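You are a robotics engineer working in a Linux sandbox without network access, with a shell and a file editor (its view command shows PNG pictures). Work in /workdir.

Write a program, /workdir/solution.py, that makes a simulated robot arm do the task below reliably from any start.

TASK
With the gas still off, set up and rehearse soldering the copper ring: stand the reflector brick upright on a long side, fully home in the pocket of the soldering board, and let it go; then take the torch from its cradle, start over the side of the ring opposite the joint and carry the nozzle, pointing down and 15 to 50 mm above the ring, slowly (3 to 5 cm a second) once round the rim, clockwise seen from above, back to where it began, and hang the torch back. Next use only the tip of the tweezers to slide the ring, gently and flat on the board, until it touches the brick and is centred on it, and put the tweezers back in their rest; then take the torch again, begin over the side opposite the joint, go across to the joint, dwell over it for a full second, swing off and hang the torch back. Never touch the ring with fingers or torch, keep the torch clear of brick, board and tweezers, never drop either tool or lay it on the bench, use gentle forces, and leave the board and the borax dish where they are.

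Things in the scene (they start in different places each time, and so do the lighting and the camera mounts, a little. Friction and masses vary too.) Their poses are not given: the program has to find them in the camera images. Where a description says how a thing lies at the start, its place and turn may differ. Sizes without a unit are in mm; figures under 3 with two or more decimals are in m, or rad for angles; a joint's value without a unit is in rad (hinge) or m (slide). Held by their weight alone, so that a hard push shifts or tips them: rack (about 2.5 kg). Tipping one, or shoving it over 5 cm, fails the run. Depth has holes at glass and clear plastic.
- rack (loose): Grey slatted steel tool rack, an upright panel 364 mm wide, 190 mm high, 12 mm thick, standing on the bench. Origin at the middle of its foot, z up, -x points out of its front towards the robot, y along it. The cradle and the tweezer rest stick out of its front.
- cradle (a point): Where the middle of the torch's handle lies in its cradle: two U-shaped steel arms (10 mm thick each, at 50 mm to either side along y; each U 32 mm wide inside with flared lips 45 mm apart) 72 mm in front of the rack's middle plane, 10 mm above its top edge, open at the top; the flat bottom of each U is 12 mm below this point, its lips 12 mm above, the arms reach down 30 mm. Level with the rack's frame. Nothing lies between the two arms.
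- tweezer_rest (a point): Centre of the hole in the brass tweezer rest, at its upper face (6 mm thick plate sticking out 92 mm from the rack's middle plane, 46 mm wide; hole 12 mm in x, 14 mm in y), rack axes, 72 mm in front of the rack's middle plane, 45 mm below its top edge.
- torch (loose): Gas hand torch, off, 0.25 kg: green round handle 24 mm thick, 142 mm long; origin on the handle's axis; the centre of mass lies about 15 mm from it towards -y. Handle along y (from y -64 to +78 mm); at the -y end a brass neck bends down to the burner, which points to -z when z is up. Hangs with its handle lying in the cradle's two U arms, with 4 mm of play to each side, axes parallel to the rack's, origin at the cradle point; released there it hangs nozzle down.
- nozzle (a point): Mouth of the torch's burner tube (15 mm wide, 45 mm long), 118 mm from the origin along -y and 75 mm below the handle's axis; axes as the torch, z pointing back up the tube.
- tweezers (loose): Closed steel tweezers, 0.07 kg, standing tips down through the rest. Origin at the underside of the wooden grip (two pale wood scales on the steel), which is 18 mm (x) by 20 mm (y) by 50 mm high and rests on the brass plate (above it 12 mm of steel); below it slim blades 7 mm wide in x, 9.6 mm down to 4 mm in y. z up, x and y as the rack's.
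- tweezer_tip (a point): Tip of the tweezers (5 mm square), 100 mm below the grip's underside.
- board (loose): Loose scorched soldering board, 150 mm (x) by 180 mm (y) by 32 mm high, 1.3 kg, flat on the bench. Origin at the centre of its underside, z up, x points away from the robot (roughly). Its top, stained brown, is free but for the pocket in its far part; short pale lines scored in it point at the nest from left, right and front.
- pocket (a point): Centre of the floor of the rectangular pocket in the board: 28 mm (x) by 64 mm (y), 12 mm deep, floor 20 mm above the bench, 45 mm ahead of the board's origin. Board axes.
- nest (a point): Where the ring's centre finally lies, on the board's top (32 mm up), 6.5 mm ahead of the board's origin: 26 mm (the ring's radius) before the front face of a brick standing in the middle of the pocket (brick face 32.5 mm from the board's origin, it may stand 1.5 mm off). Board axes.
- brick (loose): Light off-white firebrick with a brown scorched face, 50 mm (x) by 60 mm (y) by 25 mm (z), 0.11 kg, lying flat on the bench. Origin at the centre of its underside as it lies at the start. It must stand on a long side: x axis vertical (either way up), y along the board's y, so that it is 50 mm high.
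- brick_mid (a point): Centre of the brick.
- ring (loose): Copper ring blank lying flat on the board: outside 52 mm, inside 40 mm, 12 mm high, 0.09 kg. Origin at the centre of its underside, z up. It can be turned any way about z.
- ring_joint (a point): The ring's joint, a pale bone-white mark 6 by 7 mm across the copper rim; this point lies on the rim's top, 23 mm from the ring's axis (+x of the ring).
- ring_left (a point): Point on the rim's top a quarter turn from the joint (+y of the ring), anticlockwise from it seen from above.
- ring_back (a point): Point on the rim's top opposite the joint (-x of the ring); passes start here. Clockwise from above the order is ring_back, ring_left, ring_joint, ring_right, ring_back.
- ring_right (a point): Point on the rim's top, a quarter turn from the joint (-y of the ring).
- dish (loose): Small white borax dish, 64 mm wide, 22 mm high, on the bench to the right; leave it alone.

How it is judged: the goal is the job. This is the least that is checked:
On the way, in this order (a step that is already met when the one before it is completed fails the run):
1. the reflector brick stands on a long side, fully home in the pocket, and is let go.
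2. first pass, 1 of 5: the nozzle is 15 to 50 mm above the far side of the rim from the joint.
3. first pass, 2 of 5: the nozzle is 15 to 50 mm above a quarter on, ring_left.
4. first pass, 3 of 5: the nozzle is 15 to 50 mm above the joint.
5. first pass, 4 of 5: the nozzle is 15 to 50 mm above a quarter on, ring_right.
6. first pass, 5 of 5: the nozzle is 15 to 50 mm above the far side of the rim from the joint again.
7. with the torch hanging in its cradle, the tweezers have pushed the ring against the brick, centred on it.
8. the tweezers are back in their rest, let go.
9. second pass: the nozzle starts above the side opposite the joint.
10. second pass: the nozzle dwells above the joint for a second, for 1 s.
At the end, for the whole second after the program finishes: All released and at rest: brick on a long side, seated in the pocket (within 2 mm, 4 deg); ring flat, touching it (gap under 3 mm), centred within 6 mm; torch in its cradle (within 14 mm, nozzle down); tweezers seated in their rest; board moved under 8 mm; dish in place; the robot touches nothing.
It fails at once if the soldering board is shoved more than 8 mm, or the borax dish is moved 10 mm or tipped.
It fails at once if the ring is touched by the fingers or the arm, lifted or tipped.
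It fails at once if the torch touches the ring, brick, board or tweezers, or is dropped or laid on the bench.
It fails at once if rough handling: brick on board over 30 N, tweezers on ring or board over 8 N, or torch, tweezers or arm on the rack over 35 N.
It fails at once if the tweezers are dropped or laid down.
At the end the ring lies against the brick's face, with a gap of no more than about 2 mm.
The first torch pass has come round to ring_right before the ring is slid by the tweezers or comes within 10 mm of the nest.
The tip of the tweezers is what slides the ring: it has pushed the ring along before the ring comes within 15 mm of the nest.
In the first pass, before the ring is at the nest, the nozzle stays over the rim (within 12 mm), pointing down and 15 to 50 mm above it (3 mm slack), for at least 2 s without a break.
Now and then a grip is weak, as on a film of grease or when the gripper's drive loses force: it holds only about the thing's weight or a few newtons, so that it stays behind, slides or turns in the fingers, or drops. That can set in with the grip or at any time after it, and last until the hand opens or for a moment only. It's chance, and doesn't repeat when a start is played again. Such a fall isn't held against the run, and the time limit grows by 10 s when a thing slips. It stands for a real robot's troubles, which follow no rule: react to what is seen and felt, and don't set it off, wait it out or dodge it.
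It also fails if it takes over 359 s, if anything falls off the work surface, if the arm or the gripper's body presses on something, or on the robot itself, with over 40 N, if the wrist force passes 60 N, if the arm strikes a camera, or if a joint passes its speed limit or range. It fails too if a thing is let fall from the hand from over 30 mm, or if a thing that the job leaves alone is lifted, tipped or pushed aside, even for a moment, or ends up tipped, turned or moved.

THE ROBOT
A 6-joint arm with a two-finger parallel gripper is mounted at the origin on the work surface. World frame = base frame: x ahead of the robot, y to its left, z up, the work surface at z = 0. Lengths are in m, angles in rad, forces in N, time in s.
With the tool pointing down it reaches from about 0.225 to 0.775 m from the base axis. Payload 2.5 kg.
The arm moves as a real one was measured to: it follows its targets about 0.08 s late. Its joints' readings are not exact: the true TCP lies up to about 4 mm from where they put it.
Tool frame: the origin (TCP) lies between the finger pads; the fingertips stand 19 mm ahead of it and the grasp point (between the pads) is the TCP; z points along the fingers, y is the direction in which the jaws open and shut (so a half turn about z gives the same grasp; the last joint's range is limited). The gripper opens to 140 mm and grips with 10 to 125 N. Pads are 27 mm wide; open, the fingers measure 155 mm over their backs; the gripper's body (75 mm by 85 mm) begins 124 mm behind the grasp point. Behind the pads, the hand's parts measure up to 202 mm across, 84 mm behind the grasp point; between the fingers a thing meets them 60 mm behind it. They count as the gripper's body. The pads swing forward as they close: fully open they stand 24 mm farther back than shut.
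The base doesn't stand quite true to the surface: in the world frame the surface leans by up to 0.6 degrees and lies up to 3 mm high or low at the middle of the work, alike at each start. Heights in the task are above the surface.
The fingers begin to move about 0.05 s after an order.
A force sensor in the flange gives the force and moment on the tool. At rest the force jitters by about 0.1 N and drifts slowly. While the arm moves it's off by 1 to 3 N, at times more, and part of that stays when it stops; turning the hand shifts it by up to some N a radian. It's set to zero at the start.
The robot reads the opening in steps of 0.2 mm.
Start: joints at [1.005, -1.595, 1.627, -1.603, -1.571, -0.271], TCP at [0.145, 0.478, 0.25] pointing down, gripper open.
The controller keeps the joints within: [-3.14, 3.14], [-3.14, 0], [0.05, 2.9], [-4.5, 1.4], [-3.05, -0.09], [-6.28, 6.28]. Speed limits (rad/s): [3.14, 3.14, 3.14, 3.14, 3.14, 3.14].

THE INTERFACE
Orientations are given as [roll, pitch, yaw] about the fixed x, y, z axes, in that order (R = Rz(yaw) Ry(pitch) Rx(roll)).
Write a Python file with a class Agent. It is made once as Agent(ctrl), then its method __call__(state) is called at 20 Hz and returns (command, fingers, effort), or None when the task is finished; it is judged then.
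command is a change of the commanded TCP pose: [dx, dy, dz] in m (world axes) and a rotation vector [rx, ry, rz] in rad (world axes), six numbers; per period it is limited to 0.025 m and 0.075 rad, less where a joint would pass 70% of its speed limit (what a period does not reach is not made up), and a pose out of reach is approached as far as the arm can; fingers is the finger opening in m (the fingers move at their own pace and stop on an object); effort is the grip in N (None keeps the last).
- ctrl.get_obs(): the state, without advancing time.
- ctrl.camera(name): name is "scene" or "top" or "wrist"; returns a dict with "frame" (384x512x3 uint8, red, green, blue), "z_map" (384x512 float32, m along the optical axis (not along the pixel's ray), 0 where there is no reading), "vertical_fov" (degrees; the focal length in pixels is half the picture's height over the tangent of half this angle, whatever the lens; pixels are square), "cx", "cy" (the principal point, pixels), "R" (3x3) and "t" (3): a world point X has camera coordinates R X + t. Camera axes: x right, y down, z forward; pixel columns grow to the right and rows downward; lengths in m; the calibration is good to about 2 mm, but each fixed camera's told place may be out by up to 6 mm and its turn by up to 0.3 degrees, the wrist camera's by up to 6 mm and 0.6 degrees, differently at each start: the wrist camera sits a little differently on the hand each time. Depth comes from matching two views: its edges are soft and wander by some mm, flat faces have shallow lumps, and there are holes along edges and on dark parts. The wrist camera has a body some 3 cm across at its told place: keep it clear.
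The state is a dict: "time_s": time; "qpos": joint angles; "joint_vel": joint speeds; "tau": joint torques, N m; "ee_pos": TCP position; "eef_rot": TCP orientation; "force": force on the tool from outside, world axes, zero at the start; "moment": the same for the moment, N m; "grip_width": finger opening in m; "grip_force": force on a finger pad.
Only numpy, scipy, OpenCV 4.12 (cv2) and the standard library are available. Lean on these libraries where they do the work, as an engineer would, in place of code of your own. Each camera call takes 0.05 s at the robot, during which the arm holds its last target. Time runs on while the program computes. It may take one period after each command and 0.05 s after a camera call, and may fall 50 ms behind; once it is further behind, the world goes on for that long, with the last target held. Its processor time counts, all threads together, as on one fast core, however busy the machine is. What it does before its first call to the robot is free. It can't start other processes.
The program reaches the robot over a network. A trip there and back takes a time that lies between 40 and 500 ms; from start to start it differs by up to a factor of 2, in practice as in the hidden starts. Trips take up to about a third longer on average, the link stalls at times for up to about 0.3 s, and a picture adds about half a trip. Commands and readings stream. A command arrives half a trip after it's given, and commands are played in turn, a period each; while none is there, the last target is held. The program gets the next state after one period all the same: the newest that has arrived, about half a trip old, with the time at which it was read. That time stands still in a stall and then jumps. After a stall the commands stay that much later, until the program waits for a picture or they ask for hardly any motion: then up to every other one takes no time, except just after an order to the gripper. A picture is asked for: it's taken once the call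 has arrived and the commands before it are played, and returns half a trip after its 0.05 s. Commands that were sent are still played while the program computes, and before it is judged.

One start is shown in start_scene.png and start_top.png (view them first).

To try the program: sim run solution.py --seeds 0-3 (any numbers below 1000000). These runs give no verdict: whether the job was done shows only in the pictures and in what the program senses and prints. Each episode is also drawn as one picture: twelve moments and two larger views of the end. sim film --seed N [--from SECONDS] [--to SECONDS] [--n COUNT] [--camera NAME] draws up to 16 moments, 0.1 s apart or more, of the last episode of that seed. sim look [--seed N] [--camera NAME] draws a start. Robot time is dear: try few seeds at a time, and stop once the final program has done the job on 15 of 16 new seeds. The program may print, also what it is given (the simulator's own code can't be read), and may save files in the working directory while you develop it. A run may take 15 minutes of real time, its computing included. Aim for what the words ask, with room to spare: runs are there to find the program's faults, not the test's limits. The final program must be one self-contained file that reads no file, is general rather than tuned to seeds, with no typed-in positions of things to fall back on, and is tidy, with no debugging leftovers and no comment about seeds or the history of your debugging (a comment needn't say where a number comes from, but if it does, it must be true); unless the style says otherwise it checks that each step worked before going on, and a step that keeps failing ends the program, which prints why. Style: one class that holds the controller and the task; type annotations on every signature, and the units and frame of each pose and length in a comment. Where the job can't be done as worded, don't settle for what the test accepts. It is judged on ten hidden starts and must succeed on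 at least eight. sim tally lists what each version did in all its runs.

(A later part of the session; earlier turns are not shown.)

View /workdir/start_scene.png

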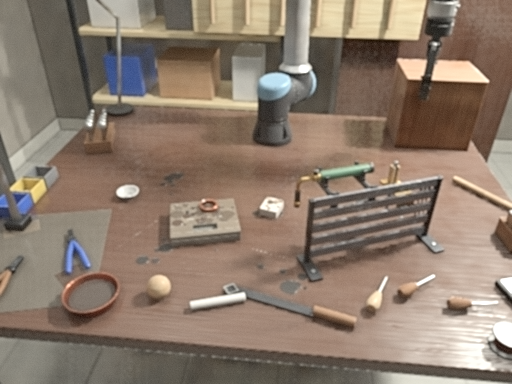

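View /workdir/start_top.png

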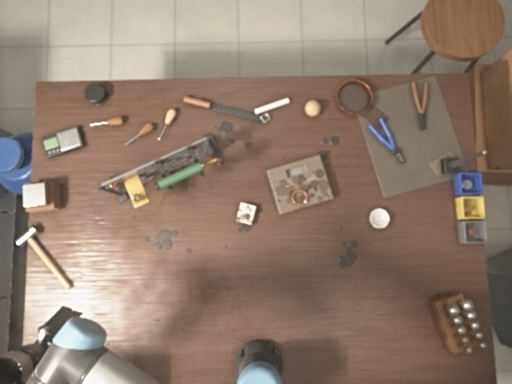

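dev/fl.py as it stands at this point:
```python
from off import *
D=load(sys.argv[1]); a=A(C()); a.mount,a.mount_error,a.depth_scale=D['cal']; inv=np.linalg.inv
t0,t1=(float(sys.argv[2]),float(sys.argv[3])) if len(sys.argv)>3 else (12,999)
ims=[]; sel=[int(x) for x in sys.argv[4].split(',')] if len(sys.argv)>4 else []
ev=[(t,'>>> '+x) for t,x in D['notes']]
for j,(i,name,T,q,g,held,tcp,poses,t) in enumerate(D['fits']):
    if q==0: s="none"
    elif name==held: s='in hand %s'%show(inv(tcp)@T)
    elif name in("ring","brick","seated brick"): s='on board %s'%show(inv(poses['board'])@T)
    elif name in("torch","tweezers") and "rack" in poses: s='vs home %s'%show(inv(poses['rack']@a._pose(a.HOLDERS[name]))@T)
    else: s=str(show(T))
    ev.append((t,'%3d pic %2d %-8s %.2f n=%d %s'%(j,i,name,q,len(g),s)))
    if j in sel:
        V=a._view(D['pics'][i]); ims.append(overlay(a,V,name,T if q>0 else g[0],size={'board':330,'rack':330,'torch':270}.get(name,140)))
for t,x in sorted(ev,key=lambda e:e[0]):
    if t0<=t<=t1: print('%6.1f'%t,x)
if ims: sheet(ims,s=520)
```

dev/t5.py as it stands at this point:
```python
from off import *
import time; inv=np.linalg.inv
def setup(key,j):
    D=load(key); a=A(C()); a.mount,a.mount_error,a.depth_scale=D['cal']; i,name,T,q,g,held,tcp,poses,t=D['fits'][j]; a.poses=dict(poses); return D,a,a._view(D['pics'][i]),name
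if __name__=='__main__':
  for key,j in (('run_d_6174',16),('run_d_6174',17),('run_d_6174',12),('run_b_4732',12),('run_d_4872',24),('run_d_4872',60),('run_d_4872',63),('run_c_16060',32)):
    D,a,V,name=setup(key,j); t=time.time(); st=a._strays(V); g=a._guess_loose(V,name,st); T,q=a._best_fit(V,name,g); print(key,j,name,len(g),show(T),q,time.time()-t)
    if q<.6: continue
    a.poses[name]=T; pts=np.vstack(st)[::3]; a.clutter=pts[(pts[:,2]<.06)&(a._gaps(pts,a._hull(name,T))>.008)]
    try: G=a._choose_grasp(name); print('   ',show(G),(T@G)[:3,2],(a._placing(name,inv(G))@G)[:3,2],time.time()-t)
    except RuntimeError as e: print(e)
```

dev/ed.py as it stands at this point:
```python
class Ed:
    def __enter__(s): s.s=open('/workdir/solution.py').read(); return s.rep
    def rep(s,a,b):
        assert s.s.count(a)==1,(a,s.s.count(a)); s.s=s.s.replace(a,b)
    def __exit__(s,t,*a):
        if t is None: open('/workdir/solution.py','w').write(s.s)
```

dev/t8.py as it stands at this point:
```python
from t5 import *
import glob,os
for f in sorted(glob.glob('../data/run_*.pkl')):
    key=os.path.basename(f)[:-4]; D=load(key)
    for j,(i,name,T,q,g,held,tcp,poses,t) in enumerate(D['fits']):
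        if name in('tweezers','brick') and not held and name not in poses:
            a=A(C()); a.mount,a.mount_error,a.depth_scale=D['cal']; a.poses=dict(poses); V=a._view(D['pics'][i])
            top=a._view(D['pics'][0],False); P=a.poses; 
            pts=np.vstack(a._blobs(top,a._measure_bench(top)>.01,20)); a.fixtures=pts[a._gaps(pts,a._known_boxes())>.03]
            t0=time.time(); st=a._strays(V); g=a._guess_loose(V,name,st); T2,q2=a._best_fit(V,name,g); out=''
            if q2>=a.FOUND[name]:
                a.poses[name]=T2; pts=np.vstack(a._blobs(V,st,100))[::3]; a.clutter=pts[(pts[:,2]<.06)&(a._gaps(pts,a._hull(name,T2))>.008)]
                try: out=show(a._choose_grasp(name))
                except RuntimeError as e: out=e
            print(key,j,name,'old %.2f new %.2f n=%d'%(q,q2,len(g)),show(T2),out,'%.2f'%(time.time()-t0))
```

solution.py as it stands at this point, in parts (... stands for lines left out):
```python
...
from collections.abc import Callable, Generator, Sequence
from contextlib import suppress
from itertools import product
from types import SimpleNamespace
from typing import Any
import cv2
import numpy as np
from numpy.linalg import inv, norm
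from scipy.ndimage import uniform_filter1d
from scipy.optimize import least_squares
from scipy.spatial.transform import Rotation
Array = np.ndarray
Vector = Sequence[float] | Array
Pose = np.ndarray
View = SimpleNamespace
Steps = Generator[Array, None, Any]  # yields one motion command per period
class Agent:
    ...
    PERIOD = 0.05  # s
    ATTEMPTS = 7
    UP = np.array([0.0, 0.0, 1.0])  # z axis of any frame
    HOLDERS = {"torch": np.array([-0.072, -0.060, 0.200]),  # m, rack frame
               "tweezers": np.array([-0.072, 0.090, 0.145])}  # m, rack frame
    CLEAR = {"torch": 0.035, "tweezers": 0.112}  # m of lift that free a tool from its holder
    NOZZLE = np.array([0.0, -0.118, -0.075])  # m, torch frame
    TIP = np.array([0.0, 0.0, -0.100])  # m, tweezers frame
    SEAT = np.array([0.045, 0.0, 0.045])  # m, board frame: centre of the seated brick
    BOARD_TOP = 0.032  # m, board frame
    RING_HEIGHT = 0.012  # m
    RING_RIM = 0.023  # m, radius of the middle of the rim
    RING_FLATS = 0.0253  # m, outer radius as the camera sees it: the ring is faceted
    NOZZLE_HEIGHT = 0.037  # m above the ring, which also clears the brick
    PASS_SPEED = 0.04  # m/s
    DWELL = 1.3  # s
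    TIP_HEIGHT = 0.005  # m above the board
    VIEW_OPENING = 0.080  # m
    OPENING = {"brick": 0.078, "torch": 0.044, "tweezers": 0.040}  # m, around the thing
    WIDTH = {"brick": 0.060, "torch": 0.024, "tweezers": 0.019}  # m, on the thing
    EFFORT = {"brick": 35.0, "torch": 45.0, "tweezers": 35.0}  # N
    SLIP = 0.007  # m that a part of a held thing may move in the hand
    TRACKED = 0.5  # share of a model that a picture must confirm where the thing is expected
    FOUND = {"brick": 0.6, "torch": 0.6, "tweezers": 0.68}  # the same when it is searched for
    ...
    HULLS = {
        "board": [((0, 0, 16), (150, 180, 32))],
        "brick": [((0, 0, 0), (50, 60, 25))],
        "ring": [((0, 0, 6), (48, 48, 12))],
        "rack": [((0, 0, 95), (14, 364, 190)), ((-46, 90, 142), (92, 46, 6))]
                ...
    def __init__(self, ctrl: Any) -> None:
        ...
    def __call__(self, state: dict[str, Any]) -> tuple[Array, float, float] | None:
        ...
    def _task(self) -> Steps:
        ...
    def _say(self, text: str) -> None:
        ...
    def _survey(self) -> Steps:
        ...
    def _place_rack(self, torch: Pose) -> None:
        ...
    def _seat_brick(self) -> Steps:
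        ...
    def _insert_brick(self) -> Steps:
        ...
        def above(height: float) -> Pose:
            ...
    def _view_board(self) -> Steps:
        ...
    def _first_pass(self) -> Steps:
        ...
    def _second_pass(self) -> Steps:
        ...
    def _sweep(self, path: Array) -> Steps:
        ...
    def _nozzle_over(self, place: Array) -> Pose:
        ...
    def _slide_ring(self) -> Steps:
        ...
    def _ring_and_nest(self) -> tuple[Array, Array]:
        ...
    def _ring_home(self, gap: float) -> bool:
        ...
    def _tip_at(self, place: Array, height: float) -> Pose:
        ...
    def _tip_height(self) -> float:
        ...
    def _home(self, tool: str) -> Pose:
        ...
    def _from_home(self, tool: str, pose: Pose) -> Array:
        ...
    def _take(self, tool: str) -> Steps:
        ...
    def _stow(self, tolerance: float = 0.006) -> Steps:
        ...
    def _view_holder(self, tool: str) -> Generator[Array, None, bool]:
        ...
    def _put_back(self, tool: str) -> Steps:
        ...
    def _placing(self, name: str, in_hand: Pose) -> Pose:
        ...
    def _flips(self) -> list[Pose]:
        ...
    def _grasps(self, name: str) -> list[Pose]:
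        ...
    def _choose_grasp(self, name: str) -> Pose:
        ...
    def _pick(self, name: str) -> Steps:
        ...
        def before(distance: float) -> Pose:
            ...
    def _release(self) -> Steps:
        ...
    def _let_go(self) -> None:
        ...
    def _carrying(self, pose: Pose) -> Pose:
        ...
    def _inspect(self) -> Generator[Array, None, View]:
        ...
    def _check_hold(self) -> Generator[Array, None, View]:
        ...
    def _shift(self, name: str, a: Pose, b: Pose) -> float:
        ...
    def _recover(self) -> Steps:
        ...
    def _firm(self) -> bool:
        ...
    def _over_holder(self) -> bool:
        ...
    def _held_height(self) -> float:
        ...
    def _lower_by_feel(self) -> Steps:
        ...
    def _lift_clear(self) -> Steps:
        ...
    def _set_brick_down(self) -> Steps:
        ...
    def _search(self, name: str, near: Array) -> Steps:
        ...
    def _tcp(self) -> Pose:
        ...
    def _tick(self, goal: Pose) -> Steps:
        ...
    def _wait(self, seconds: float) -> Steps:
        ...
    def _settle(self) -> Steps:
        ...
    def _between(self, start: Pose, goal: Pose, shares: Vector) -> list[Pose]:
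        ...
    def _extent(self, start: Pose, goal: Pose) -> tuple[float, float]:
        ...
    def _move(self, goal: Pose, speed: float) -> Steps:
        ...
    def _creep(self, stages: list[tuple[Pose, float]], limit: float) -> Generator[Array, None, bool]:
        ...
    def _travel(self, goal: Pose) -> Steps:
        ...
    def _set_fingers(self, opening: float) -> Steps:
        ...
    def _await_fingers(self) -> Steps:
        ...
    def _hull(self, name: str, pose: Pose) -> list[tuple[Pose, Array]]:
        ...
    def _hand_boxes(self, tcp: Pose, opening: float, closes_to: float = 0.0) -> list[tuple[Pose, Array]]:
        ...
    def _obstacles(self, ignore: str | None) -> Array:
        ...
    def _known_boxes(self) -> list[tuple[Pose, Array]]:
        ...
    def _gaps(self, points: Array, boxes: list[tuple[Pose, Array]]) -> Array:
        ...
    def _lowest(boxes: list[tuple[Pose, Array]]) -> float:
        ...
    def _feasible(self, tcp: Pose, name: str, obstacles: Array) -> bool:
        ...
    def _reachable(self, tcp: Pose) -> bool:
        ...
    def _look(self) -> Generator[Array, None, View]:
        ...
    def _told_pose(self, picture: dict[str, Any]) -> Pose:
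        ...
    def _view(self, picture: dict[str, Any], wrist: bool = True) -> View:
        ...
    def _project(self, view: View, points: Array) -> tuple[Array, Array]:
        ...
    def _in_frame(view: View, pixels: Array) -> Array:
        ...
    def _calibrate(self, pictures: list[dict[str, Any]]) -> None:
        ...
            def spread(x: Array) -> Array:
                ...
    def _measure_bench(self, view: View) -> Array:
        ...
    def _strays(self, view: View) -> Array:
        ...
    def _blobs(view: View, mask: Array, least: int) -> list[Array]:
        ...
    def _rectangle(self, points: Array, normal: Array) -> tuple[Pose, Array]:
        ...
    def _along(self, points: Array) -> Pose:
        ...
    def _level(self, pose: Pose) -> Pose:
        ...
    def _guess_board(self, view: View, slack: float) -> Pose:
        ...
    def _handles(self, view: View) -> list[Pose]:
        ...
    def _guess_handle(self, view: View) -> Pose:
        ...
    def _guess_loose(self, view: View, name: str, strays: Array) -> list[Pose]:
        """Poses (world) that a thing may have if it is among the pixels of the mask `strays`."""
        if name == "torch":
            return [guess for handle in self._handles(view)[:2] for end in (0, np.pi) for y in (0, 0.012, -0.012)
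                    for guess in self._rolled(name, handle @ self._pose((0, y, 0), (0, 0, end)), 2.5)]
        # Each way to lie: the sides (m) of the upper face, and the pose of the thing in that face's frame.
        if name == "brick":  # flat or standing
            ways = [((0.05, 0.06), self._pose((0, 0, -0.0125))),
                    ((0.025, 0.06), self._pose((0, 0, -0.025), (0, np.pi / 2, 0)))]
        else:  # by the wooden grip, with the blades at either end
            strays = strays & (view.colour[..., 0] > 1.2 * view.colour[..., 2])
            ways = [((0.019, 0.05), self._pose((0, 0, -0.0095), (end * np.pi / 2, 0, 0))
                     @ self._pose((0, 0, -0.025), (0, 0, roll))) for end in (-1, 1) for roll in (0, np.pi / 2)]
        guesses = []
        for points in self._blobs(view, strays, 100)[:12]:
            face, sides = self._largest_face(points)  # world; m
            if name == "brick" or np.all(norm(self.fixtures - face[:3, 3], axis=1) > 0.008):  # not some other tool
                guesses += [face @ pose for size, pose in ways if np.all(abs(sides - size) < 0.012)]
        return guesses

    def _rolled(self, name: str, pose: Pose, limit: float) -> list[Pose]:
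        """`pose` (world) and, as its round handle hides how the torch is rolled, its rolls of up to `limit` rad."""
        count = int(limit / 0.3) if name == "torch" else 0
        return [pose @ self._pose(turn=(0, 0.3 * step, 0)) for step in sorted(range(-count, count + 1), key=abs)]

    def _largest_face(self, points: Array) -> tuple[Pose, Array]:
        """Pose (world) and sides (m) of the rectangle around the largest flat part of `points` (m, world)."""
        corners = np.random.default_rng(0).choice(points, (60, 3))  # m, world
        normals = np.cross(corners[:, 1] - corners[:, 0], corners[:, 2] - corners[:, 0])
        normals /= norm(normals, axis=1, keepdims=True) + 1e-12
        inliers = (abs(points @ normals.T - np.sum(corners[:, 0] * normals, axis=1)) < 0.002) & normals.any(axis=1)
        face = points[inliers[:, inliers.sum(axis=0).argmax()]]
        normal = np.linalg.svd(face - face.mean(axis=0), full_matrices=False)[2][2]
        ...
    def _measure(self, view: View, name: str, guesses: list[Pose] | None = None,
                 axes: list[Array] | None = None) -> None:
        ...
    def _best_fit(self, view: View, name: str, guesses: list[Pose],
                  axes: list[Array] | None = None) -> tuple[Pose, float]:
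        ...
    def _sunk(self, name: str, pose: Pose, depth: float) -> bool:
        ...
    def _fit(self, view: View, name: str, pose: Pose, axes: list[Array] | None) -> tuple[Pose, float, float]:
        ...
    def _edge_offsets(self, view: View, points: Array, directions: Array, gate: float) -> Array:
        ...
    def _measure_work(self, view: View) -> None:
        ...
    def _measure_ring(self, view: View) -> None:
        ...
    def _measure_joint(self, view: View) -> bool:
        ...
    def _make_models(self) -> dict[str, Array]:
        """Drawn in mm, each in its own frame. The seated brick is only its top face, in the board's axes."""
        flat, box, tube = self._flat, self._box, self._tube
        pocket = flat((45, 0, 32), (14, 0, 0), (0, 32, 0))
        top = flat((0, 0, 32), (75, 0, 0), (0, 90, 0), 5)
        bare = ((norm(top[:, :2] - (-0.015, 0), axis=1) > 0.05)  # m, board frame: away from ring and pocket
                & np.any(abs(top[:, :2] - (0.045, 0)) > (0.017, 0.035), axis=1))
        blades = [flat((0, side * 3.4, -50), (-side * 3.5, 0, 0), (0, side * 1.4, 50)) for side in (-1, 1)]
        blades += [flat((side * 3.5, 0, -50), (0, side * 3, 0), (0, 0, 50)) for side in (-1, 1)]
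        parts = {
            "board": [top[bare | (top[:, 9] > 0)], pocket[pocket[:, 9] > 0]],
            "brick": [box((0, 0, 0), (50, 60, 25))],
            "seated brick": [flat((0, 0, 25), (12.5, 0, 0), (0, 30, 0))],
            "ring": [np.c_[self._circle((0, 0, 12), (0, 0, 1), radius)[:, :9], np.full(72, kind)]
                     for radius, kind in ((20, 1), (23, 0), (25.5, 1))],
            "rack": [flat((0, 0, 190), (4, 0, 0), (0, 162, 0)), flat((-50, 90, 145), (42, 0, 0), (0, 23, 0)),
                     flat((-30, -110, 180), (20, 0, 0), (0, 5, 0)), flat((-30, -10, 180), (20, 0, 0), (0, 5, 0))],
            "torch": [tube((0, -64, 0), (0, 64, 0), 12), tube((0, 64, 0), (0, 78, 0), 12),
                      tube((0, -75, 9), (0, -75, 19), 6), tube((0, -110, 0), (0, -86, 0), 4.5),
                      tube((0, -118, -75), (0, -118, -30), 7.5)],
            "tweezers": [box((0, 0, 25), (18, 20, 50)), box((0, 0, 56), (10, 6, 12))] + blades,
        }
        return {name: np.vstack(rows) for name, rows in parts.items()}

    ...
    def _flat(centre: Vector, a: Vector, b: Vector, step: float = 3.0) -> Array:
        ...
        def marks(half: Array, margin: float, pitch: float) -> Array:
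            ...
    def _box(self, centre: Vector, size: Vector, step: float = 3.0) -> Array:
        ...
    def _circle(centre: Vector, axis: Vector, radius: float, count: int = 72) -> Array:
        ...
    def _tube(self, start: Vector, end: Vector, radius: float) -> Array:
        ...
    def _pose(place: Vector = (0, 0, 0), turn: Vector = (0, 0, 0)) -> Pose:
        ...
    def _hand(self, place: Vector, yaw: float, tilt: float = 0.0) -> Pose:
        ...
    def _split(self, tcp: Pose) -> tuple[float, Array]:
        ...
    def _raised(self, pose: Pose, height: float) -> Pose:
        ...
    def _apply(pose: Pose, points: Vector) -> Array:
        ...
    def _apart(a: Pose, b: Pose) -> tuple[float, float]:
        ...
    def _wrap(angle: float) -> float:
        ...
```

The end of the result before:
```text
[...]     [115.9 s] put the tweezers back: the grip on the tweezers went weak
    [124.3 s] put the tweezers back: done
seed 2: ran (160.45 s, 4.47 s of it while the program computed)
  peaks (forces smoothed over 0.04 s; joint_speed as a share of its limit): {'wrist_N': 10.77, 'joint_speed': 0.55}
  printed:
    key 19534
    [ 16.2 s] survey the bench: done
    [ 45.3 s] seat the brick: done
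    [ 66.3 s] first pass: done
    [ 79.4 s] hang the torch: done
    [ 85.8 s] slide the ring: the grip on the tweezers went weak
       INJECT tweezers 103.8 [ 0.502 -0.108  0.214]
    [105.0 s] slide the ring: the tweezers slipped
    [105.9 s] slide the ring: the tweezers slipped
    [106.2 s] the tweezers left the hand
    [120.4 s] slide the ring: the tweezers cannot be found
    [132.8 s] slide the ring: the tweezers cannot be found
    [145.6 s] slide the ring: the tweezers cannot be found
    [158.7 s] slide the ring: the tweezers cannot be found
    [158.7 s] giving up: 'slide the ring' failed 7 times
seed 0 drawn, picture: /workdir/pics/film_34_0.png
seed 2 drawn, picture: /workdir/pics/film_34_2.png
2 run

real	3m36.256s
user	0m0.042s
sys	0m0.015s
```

```bash
cd /workdir/dev && python fl.py run_g_19534 100 135; python - <<'E'
from t5 import *
D=load('run_g_19534'); f=[f for f in D['fits'] if f[8]>106.3 and f[1]=='tweezers'][:6]
ims=[np.ascontiguousarray(D['pics'][x[0]]['frame'][...,::-1]) for x in f]
cv2.imwrite('/workdir/pics/a.png',np.vstack([np.hstack(ims[:3]),np.hstack(ims[3:])]))
E
```

View /workdir/pics/a.png

```text
 103.8 >>> INJECT
 104.5  34 pic 21 tweezers 0.77 n=2 in hand [ -1.14   0.28  37.41 179.76   0.   -90.  ]
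 104.5  35 pic 21 tweezers 0.77 n=67 in hand [ -1.15   0.3   37.4  179.76   0.   -90.  ]
 104.5  36 pic 21 board    0.91 n=1 [ 521.95 -112.08    1.69   -0.07    0.7     8.44]
 104.5  37 pic 21 seated brick 0.87 n=1 on board [44.47  0.25 44.51  0.    0.    0.53]
 104.5  38 pic 21 ring     0.76 n=1 on board [-22.62   7.35  31.03  -0.     0.     0.  ]
 105.0 >>> slide the ring: the tweezers slipped
 105.9 >>> slide the ring: the tweezers slipped
 106.2 >>> the tweezers left the hand
 110.0  39 pic 22 tweezers 0.50 n=4 vs home [-123.75 -232.85 -141.06   -0.68  -85.85   89.3 ]
 112.5  40 pic 23 tweezers 0.00 n=4 none
 115.1  41 pic 24 tweezers 0.69 n=4 vs home [-124.15 -233.32 -140.83   86.61   -3.18   -1.99]
 117.8  42 pic 25 tweezers 0.00 n=4 none
 120.4 >>> slide the ring: the tweezers cannot be found
 120.4  43 pic 26 tweezers 0.00 n=4 none
 122.8  44 pic 27 tweezers 0.54 n=4 vs home [-125.78 -282.78 -137.15  -93.39   10.96   -2.68]
 125.0  45 pic 28 tweezers 0.00 n=4 none
 127.5  46 pic 29 tweezers 0.71 n=4 vs home [-124.42 -233.   -141.41   40.55  -84.77   47.59]
 130.2  47 pic 30 tweezers 0.00 n=4 none
 132.8 >>> slide the ring: the tweezers cannot be found
 132.8  48 pic 31 tweezers 0.51 n=4 vs home [-122.96 -233.15 -140.16   54.84  -83.76   33.17]
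```

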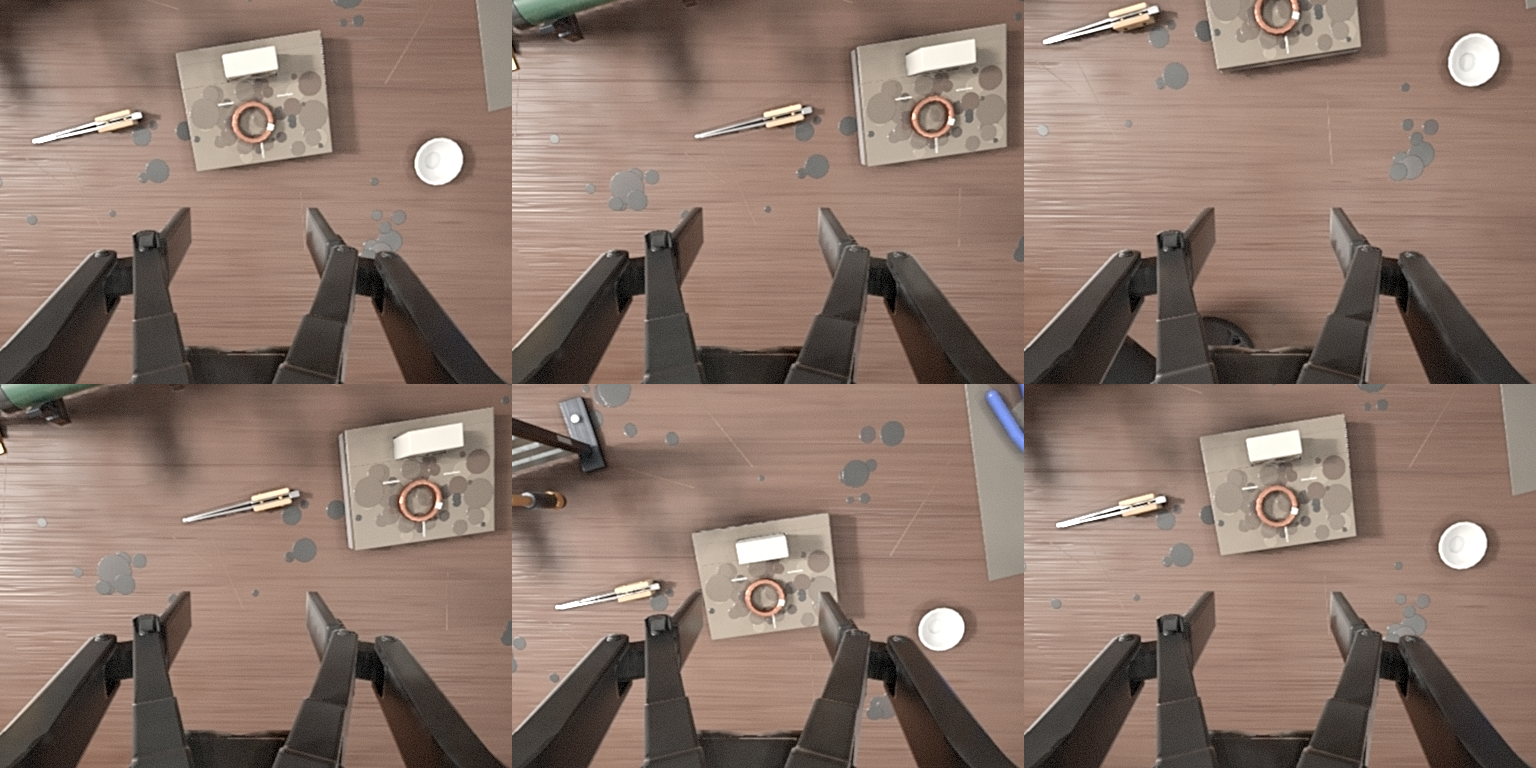

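```bash
cd /workdir/dev && python - <<'E'
from ed import Ed
with Ed() as rep:
    s=open('/workdir/solution.py').read()
    a=s.index('        # Each way to lie'); b=s.index('    def _rolled')
    rep(s[a:b],'''        guesses = []
        if name == "brick":
            for points in self._blobs(view, strays, 100)[:12]:
                face, sides = self._largest_face(points)  # world; m
                for size, turn in (((0.05, 0.06, 0.025), 0.0), ((0.025, 0.06, 0.05), np.pi / 2)):  # m; flat or standing
                    if np.all(abs(sides - size[:2]) < 0.012):
                        guesses.append(face @ self._pose((0, 0, -size[2] / 2), (0, turn, 0)))
            return guesses
        wood = (strays & (view.colour[..., 0] > 1.2 * view.colour[..., 2])).astype(np.uint8)
        wood = cv2.morphologyEx(wood, cv2.MORPH_CLOSE, np.ones((7, 7))) > 0  # joins the two scales of the grip
        for points in self._blobs(view, strays & wood, 100)[:12]:
            grip, sides = self._rectangle(points[points[:, 2] > np.median(points[:, 2]) - 0.006], self.UP)  # world; m
            known = np.any(norm(self.fixtures - grip[:3, 3], axis=1) < 0.008)  # some other wooden tool
            if np.all(abs(sides - (0.019, 0.05)) < 0.014) and not known:
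                guesses += [grip @ self._pose((0, 0, -0.008), (0, 0, end)) @ self._pose(turn=(np.pi / 2 - dip, 0, 0))
                            @ self._pose((0, 0, -0.025), (0, 0, roll))
                            for end in (0, np.pi) for dip in (0.06, 0.0, 0.15, 0.28, -0.15) for roll in (0, np.pi / 2)]
        return guesses

''')
E
python t8.py | grep tweezers | grep -v "n=0"
```

```text
run_c_16060 32 tweezers old 0.79 new 0.77 n=20 [502.12  75.37  11.8   85.59  -1.65  10.11] [   0.     16.48   30.   -180.    -45.    -90.  ] 0.32
run_d_4872 50 tweezers old 0.44 new 0.00 n=20 [0. 0. 0. 0. 0. 0.]  0.25
run_d_4872 52 tweezers old 0.06 new 0.01 n=20 [ 535.16  348.32   80.93 -168.31  -70.78 -116.69]  0.30
run_d_4872 57 tweezers old 0.46 new 0.01 n=20 [550.3  345.67  62.73  32.92 -71.07  28.24]  0.25
run_d_4872 64 tweezers old 0.62 new 0.02 n=20 [ 545.27 -242.08   11.21   80.93  -68.66  -66.77]  0.25
run_e_19534 37 tweezers old 0.00 new 0.72 n=20 [ 486.62 -354.49   10.07   85.8     2.42 -175.53] the tweezers cannot be gripped there 0.41
run_e_19534 40 tweezers old 0.00 new 0.66 n=20 [ 486.9  -354.24   10.8     0.91  -84.29  -86.33]  0.26
run_e_19534 41 tweezers old 0.00 new 0.73 n=20 [ 486.72 -354.94   11.12   86.07   -2.67 -175.15] the tweezers cannot be gripped there 0.37
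run_e_19534 44 tweezers old 0.00 new 0.00 n=20 [ 521.27 -215.14   14.93   90.72   20.42  -82.32]  0.30
run_e_19534 45 tweezers old 0.00 new 0.80 n=20 [ 487.26 -354.1    10.69   85.81   -0.12 -175.41] the tweezers cannot be gripped there 0.34
run_e_19534 47 tweezers old 0.00 new 0.66 n=20 [ 486.67 -354.55   10.28   86.05    2.96 -175.65]  0.33
run_e_19534 48 tweezers old 0.39 new 0.84 n=20 [ 486.55 -355.82   11.97   85.83   -3.87 -174.9 ] [   0.     18.98   42.   -180.    -45.    -90.  ] 0.37
run_e_19534 49 tweezers old 0.00 new 0.03 n=20 [571.64 254.4  155.25 144.47 -84.34 103.06]  0.26
run_e_19534 50 tweezers old 0.00 new 0.78 n=20 [ 486.55 -353.88   10.62   85.45   -5.07 -174.67] the tweezers cannot be gripped there 0.34
run_e_19534 51 tweezers old 0.00 new 0.70 n=20 [ 486.76 -354.97   11.17   85.82   -2.32 -175.16] the tweezers cannot be gripped there 0.36
run_e_19534 52 tweezers old 0.00 new 0.72 n=20 [ 486.62 -354.43   10.1    85.74    2.32 -175.52] the tweezers cannot be gripped there 0.41
run_e_19534 53 tweezers old 0.37 new 0.82 n=20 [ 486.59 -354.8    12.35   85.92   -4.11 -174.78] [   0.     18.98   42.   -180.    -45.    -90.  ] 0.38
run_e_19534 55 tweezers old 0.00 new 0.58 n=20 [ 487.1  -353.65   10.05   84.82   -0.1  -175.6 ]  0.26
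run_f_4732 35 tweezers old 0.81 new 0.79 n=40 [494.96 102.2   11.91  85.54   3.79   1.27] [   0.     16.48   30.   -180.    -45.    -90.  ] 0.54
run_g_19534 39 tweezers old 0.50 new 0.50 n=20 [494.02 101.55   8.33 -10.75 -85.79 114.37]  0.30
run_g_19534 40 tweezers old 0.00 new 0.42 n=20 [494.25  99.57   9.77  41.31 -84.91  61.67]  0.24
run_g_19534 42 tweezers old 0.00 new 0.42 n=20 [494.41  99.74   8.98  33.76 -84.44  69.25]  0.23
run_g_19534 43 tweezers old 0.00 new 0.46 n=20 [494.83 101.42   9.05  57.99 -83.32  44.93]  0.31
run_g_19534 44 tweezers old 0.54 new 0.54 n=20 [494.53 101.72   8.35 -24.33 -86.4  127.47]  0.28
run_g_19534 45 tweezers old 0.00 new 0.49 n=20 [494.06 100.1    8.97  40.19 -85.23  62.82]  0.24
run_g_19534 47 tweezers old 0.00 new 0.31 n=20 [494.3   99.42   9.16  28.77 -84.25  74.24]  0.24
run_g_19534 48 tweezers old 0.51 new 0.51 n=20 [494.9  101.41   9.39  58.4  -83.1   44.4 ]  0.31
run_g_19534 49 tweezers old 0.54 new 0.54 n=20 [493.94 101.25   8.94   4.62 -86.45  98.98]  0.30
run_g_19534 50 tweezers old 0.19 new 0.42 n=40 [494.27  99.56   9.88  40.69 -85.    62.28]  0.47
run_g_19534 52 tweezers old 0.00 new 0.49 n=40 [494.3   99.35   9.12  35.11 -83.53  67.76]  0.44
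run_g_19534 54 tweezers old 0.53 new 0.54 n=20 [493.98 100.98   8.74  12.44 -86.17  91.06]  0.28
run_g_19534 55 tweezers old 0.00 new 0.43 n=20 [494.27  99.45   9.35  38.23 -84.61  64.74]  0.23
run_g_19534 57 tweezers old 0.00 new 0.41 n=20 [494.25  99.27   9.42  38.35 -84.38  64.57]  0.24
run_g_19534 58 tweezers old 0.47 new 0.64 n=20 [494.71 101.11   9.33  86.76  -2.25  13.31]  0.32
```

```bash
cd /workdir/dev && cat > t9.py <<'E'
from t5 import *
ims=[]
for key,j in (('run_f_19534',34),('run_e_19534',38),('run_g_19534',41),('run_g_19534',40),('run_g_19534',42),('run_g_19534',39)):
    D,a,V,name=setup(key,j); st=a._strays(V)
    wood=(st&(V.colour[...,0]>1.2*V.colour[...,2])).astype(np.uint8); wood=(cv2.morphologyEx(wood,cv2.MORPH_CLOSE,np.ones((7,7)))>0)&st
    for p in a._blobs(V,wood,100)[:4]:
        g,sides=a._rectangle(p[p[:,2]>np.median(p[:,2])-.006],a.UP); print(key,j,len(p),show(g),sides*1000,np.percentile(p[:,2],[10,30,50,70,90])*1000)
    T=D['fits'][j][2] if D['fits'][j][3]>.6 else D['fits'][41][2]
    c=a._project(V,a._apply(T,(0,0,-.02))[None])[0][0]; x,y=np.clip(c-70,0,[372,244]).astype(int)
    im=np.ascontiguousarray(V.picture['frame'][...,::-1]); z=cv2.applyColorMap(np.clip(np.nan_to_num(V.points[...,2],nan=-1)*8000+20,0,255).astype(np.uint8),cv2.COLORMAP_JET); m=im.copy(); m[wood]=(0,255,0)
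    ims.append(np.vstack([cv2.resize(i[y+30:y+110,x:x+140],None,fx=3.5,fy=3.5,interpolation=cv2.INTER_NEAREST) for i in (im,z,m)]))
cv2.imwrite('/workdir/pics/a.png',np.vstack([np.hstack(ims[:3]),np.hstack(ims[3:])]))
E
python t9.py
```

View /workdir/pics/a.png

```text
run_f_19534 34 834 [ 572.73 -310.05   21.1     0.      0.     48.44] [19.4  65.77] [ 8.92 16.71 20.15 21.6  23.15]
run_e_19534 38 647 [ 483.45 -327.87   23.28    0.      0.      4.55] [19.69 68.58] [10.01 16.41 21.86 23.71 25.36]
run_g_19534 41 940 [501.34  76.01  16.73   0.     0.    10.83] [25.   70.22] [ 7.85 13.26 15.86 17.84 19.83]
run_g_19534 40 683 [501.75  71.03  17.81   0.     0.    13.92] [23.22 59.49] [ 8.38 12.92 16.19 19.2  21.32]
run_g_19534 42 661 [502.63  71.32  17.84   0.     0.    13.94] [23.78 60.87] [ 9.09 13.68 16.7  19.22 21.13]
run_g_19534 42 163 [ 544.1  -211.32   19.3     0.      0.    -79.74] [15.99 84.27] [ 8.02 12.18 16.43 23.78 27.61]
run_g_19534 39 622 [500.97  77.07  17.39   0.     0.    15.5 ] [24.12 55.13] [ 8.32 13.04 16.24 18.44 20.4 ]
```

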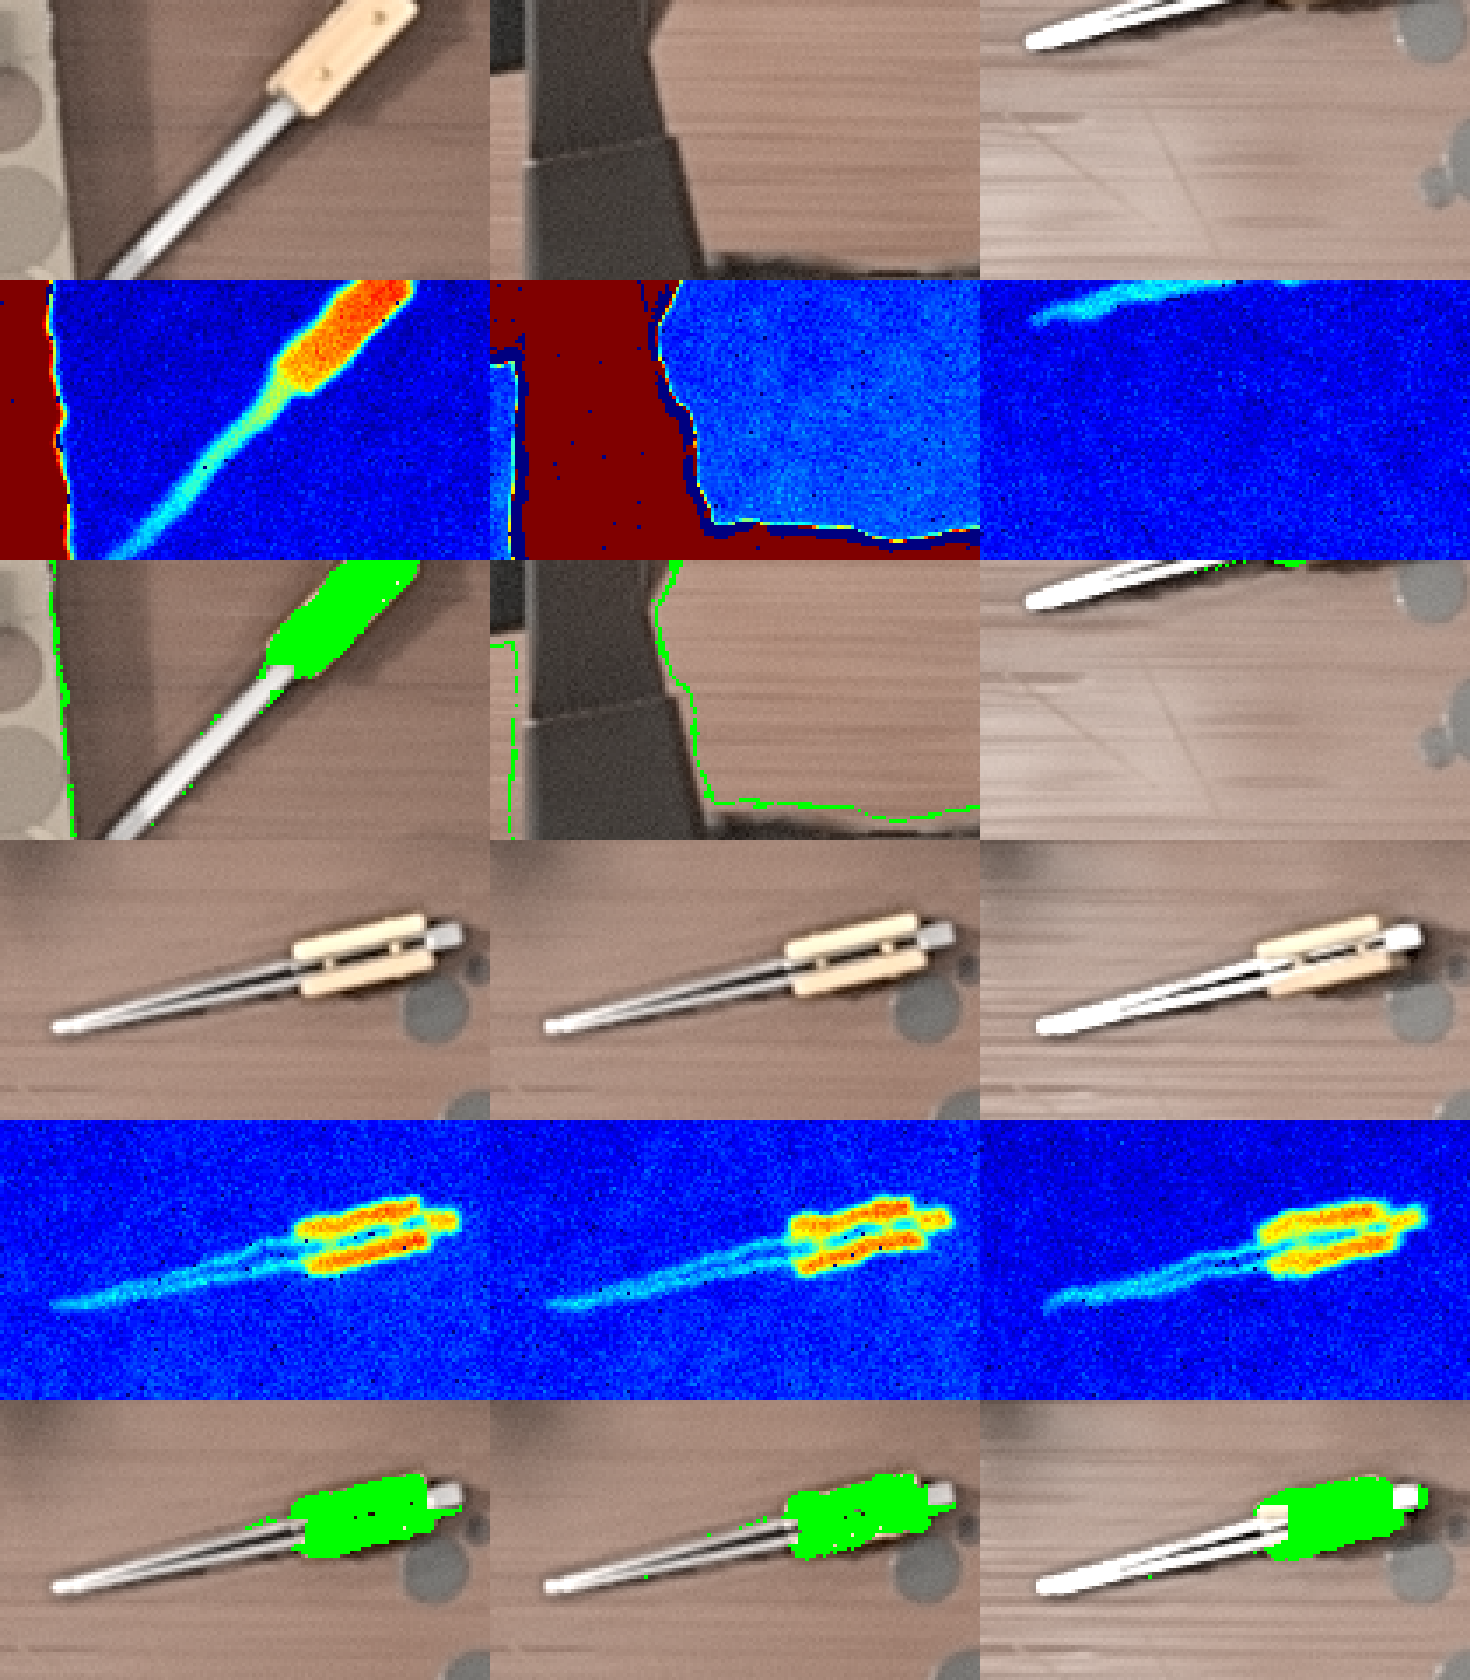

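```bash
cd /workdir/dev && python - <<'E'
from ed import Ed
with Ed() as rep:
    rep('''        parts = {
''','''        scales = [box((0, side * 7.25, 25), (18, 5.5, 50)) for side in (-1, 1)]
        scales = [rows[rows[:, 1] * rows[:, 4] >= 0] for rows in scales]  # without the inner faces
        parts = {
''')
    rep('''[box((0, 0, 25), (18, 20, 50)), box((0, 0, 56), (10, 6, 12))] + blades''','''[box((0, 0, 56), (10, 6, 12))] + scales + blades''')
    rep('''abs(sides - (0.019, 0.05)) < 0.014''','''abs(sides - (0.02, 0.058)) < 0.016''')
    rep('''@ self._pose((0, 0, -0.025), (0, 0, roll))''','''@ self._pose((0, 0, -0.028), (0, 0, roll))''')
E
python t8.py | grep tweezers | grep -v "n=0" | cut -c1-150; cat > t10.py <<'E'
from t5 import *
import glob,os
R=[]
for f in sorted(glob.glob('../data/run_[b-g]*.pkl')):
    key=os.path.basename(f)[:-4]; D=load(key); a=A(C()); a.mount,a.mount_error,a.depth_scale=D['cal']
    for j,(i,name,T,q,g,held,tcp,poses,t) in enumerate(D['fits']):
        if name=='tweezers' and held==name and q>.7 and len(g)<3:
            a.poses=dict(poses); V=a._view(D['pics'][i]); T2,q2=a._best_fit(V,name,g,[tcp[:3,1]]); R.append(np.r_[q,q2,(a._apply(inv(tcp)@T2,a.TIP)-a._apply(inv(tcp)@T,a.TIP))*1000])
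R=np.array(R); print(len(R)); print(np.percentile(R,[0,10,50,90,100],axis=0))
E
python t10.py
```

```text
run_c_16060 32 tweezers old 0.79 new 0.79 n=20 [502.14  75.35  11.78  85.63  -1.73  10.12] [   0.     16.48   30.   -180.    -45.    -90.  ] 0.34
run_d_4872 50 tweezers old 0.44 new 0.31 n=20 [ 748.61  387.33    7.88 -110.84  -81.74   53.89]  0.30
run_d_4872 64 tweezers old 0.62 new 0.04 n=20 [ 552.02 -238.96   14.49   87.13   23.42  -76.6 ]  0.36
run_e_19534 36 tweezers old 0.00 new 0.79 n=20 [ 486.7  -355.77   11.24   85.74   -3.06 -175.08] [   0.     18.98   42.   -180.    -45.    -90.  ] 0.3
run_e_19534 37 tweezers old 0.00 new 0.77 n=20 [ 487.19 -354.66   10.06   85.78    5.98 -176.15] the tweezers cannot be gripped there 0.45
run_e_19534 38 tweezers old 0.00 new 0.83 n=20 [ 486.76 -356.31   12.2    85.69   -3.72 -174.93] the tweezers cannot be gripped there 0.44
run_e_19534 40 tweezers old 0.00 new 0.70 n=20 [ 486.65 -354.1    10.8    85.84   -4.73 -174.75] [   0.     18.98   42.   -180.    -45.    -90.  ] 0.3
run_e_19534 41 tweezers old 0.00 new 0.80 n=20 [ 486.69 -355.82   11.18   85.94   -3.31 -175.03] the tweezers cannot be gripped there 0.38
run_e_19534 42 tweezers old 0.00 new 0.77 n=20 [ 487.12 -354.77    9.98   85.6     5.38 -175.99] the tweezers cannot be gripped there 0.44
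run_e_19534 43 tweezers old 0.38 new 0.85 n=20 [ 486.71 -356.12   12.12   85.65   -3.71 -174.96] the tweezers cannot be gripped there 0.49
run_e_19534 44 tweezers old 0.00 new 0.16 n=20 [ 521.29 -205.04   25.32   89.44  -77.86  -89.12]  0.33
run_e_19534 45 tweezers old 0.00 new 0.79 n=20 [ 487.13 -354.18   10.68   85.92   -0.94 -175.29] the tweezers cannot be gripped there 0.35
run_e_19534 46 tweezers old 0.00 new 0.75 n=20 [ 486.68 -355.67   11.09   86.18   -3.1  -175.03] [   0.     18.98   42.   -180.    -45.    -90.  ] 0.3
run_e_19534 47 tweezers old 0.00 new 0.70 n=20 [ 487.21 -355.3    10.4    85.84    6.6  -176.19] the tweezers cannot be gripped there 0.43
run_e_19534 48 tweezers old 0.39 new 0.83 n=20 [ 486.7  -356.1    12.02   85.65   -3.45 -174.99] the tweezers cannot be gripped there 0.44
run_e_19534 49 tweezers old 0.00 new 0.03 n=20 [595.93 305.51 136.15  77.22 -11.44 -25.73]  0.26
run_e_19534 50 tweezers old 0.00 new 0.71 n=20 [ 485.99 -353.9     9.97   83.95   -4.3  -175.95] the tweezers cannot be gripped there 0.35
run_e_19534 51 tweezers old 0.00 new 0.73 n=20 [ 486.75 -355.99   10.88   85.64   -2.76 -175.09] the tweezers cannot be gripped there 0.37
run_e_19534 52 tweezers old 0.00 new 0.77 n=20 [ 487.38 -358.61    9.56   10.43  -86.17  -96.43] the tweezers cannot be gripped there 0.42
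run_e_19534 53 tweezers old 0.37 new 0.83 n=20 [ 486.82 -355.97   12.4    85.57   -3.52 -174.97] [   0.     18.98   42.   -180.    -45.    -90.  ] 0.4
run_e_19534 55 tweezers old 0.00 new 0.64 n=20 [ 486.74 -354.07   10.08   85.22   -3.34 -175.02]  0.27
run_f_19534 34 tweezers old 0.83 new 0.71 n=20 [ 553.14 -290.88   10.13   85.99    9.58   48.8 ] [   0.    19.2   30.  -180.   -60.   -90. ] 0.38
run_f_4732 35 tweezers old 0.81 new 0.82 n=40 [495.09 102.27  11.86  85.57   2.67   1.48] [   0.     16.48   30.   -180.    -45.    -90.  ] 0.55
run_g_19534 39 tweezers old 0.50 new 0.62 n=20 [493.89 101.6    8.23  12.78 -85.81  90.9 ]  0.32
run_g_19534 40 tweezers old 0.00 new 0.58 n=20 [494.18  99.6   10.02  38.39 -84.74  64.58]  0.26
run_g_19534 41 tweezers old 0.69 new 0.84 n=20 [494.01 101.48   8.4   -6.13 -86.02 109.5 ] [ 16.48   0.    30.   180.   -45.   180.  ] 0.38
run_g_19534 42 tweezers old 0.00 new 0.52 n=20 [494.36  99.45   9.29  26.14 -84.5   76.83]  0.26
run_g_19534 43 tweezers old 0.00 new 0.60 n=20 [494.83 101.56   9.49  56.86 -82.96  46.  ]  0.35
run_g_19534 44 tweezers old 0.54 new 0.64 n=20 [494.23 101.53   8.98 -15.09 -86.23 118.63]  0.29
run_g_19534 45 tweezers old 0.00 new 0.58 n=20 [494.04 100.06   9.46  36.01 -85.15  66.99]  0.26
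run_g_19534 47 tweezers old 0.00 new 0.55 n=20 [494.09  99.21  10.13  43.98 -84.2   58.9 ]  0.26
run_g_19534 48 tweezers old 0.51 new 0.71 n=20 [494.92 101.31   9.57  55.66 -83.29  47.21] [ 18.98   0.    30.   180.   -45.   180.  ] 0.38
run_g_19534 49 tweezers old 0.54 new 0.65 n=20 [493.99 101.36   8.7    9.17 -86.66  94.51]  0.34
run_g_19534 50 tweezers old 0.19 new 0.56 n=40 [494.16  99.3   10.04  47.2  -84.6   55.67]  0.55
run_g_19534 52 tweezers old 0.00 new 0.64 n=40 [494.09  99.31  10.05  46.22 -84.49  56.63]  0.52
run_g_19534 53 tweezers old 0.52 new 0.70 n=20 [494.36 101.38   9.26  55.38 -82.53  48.11] [ 18.98   0.    30.   180.   -45.   180.  ] 0.40
run_g_19534 54 tweezers old 0.53 new 0.63 n=20 [494.14 100.98   8.95  -5.27 -86.18 108.92]  0.33
run_g_19534 55 tweezers old 0.00 new 0.48 n=40 [494.17  99.1    9.79  37.79 -82.93  64.98]  0.55
run_g_19534 56 tweezers old 0.72 new 0.87 n=20 [493.71 101.53   8.11  25.45 -85.71  77.83] [ 16.48   0.    30.   180.   -45.   180.  ] 0.43
run_g_19534 57 tweezers old 0.00 new 0.53 n=40 [494.22  99.24   9.72  33.89 -84.45  69.02]  0.54
run_g_19534 58 tweezers old 0.47 new 0.57 n=20 [494.64 101.54   9.27  58.27 -82.44  44.62]  0.36
74
[[ 0.71  0.82 -0.16 -0.04 -1.86]
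 [ 0.77  0.87 -0.06 -0.02 -0.42]
 [ 0.81  0.9   0.01  0.   -0.08]
 [ 0.84  0.93  0.05  0.03  0.08]
 [ 0.89  0.95  0.13  0.09  0.34]]
```

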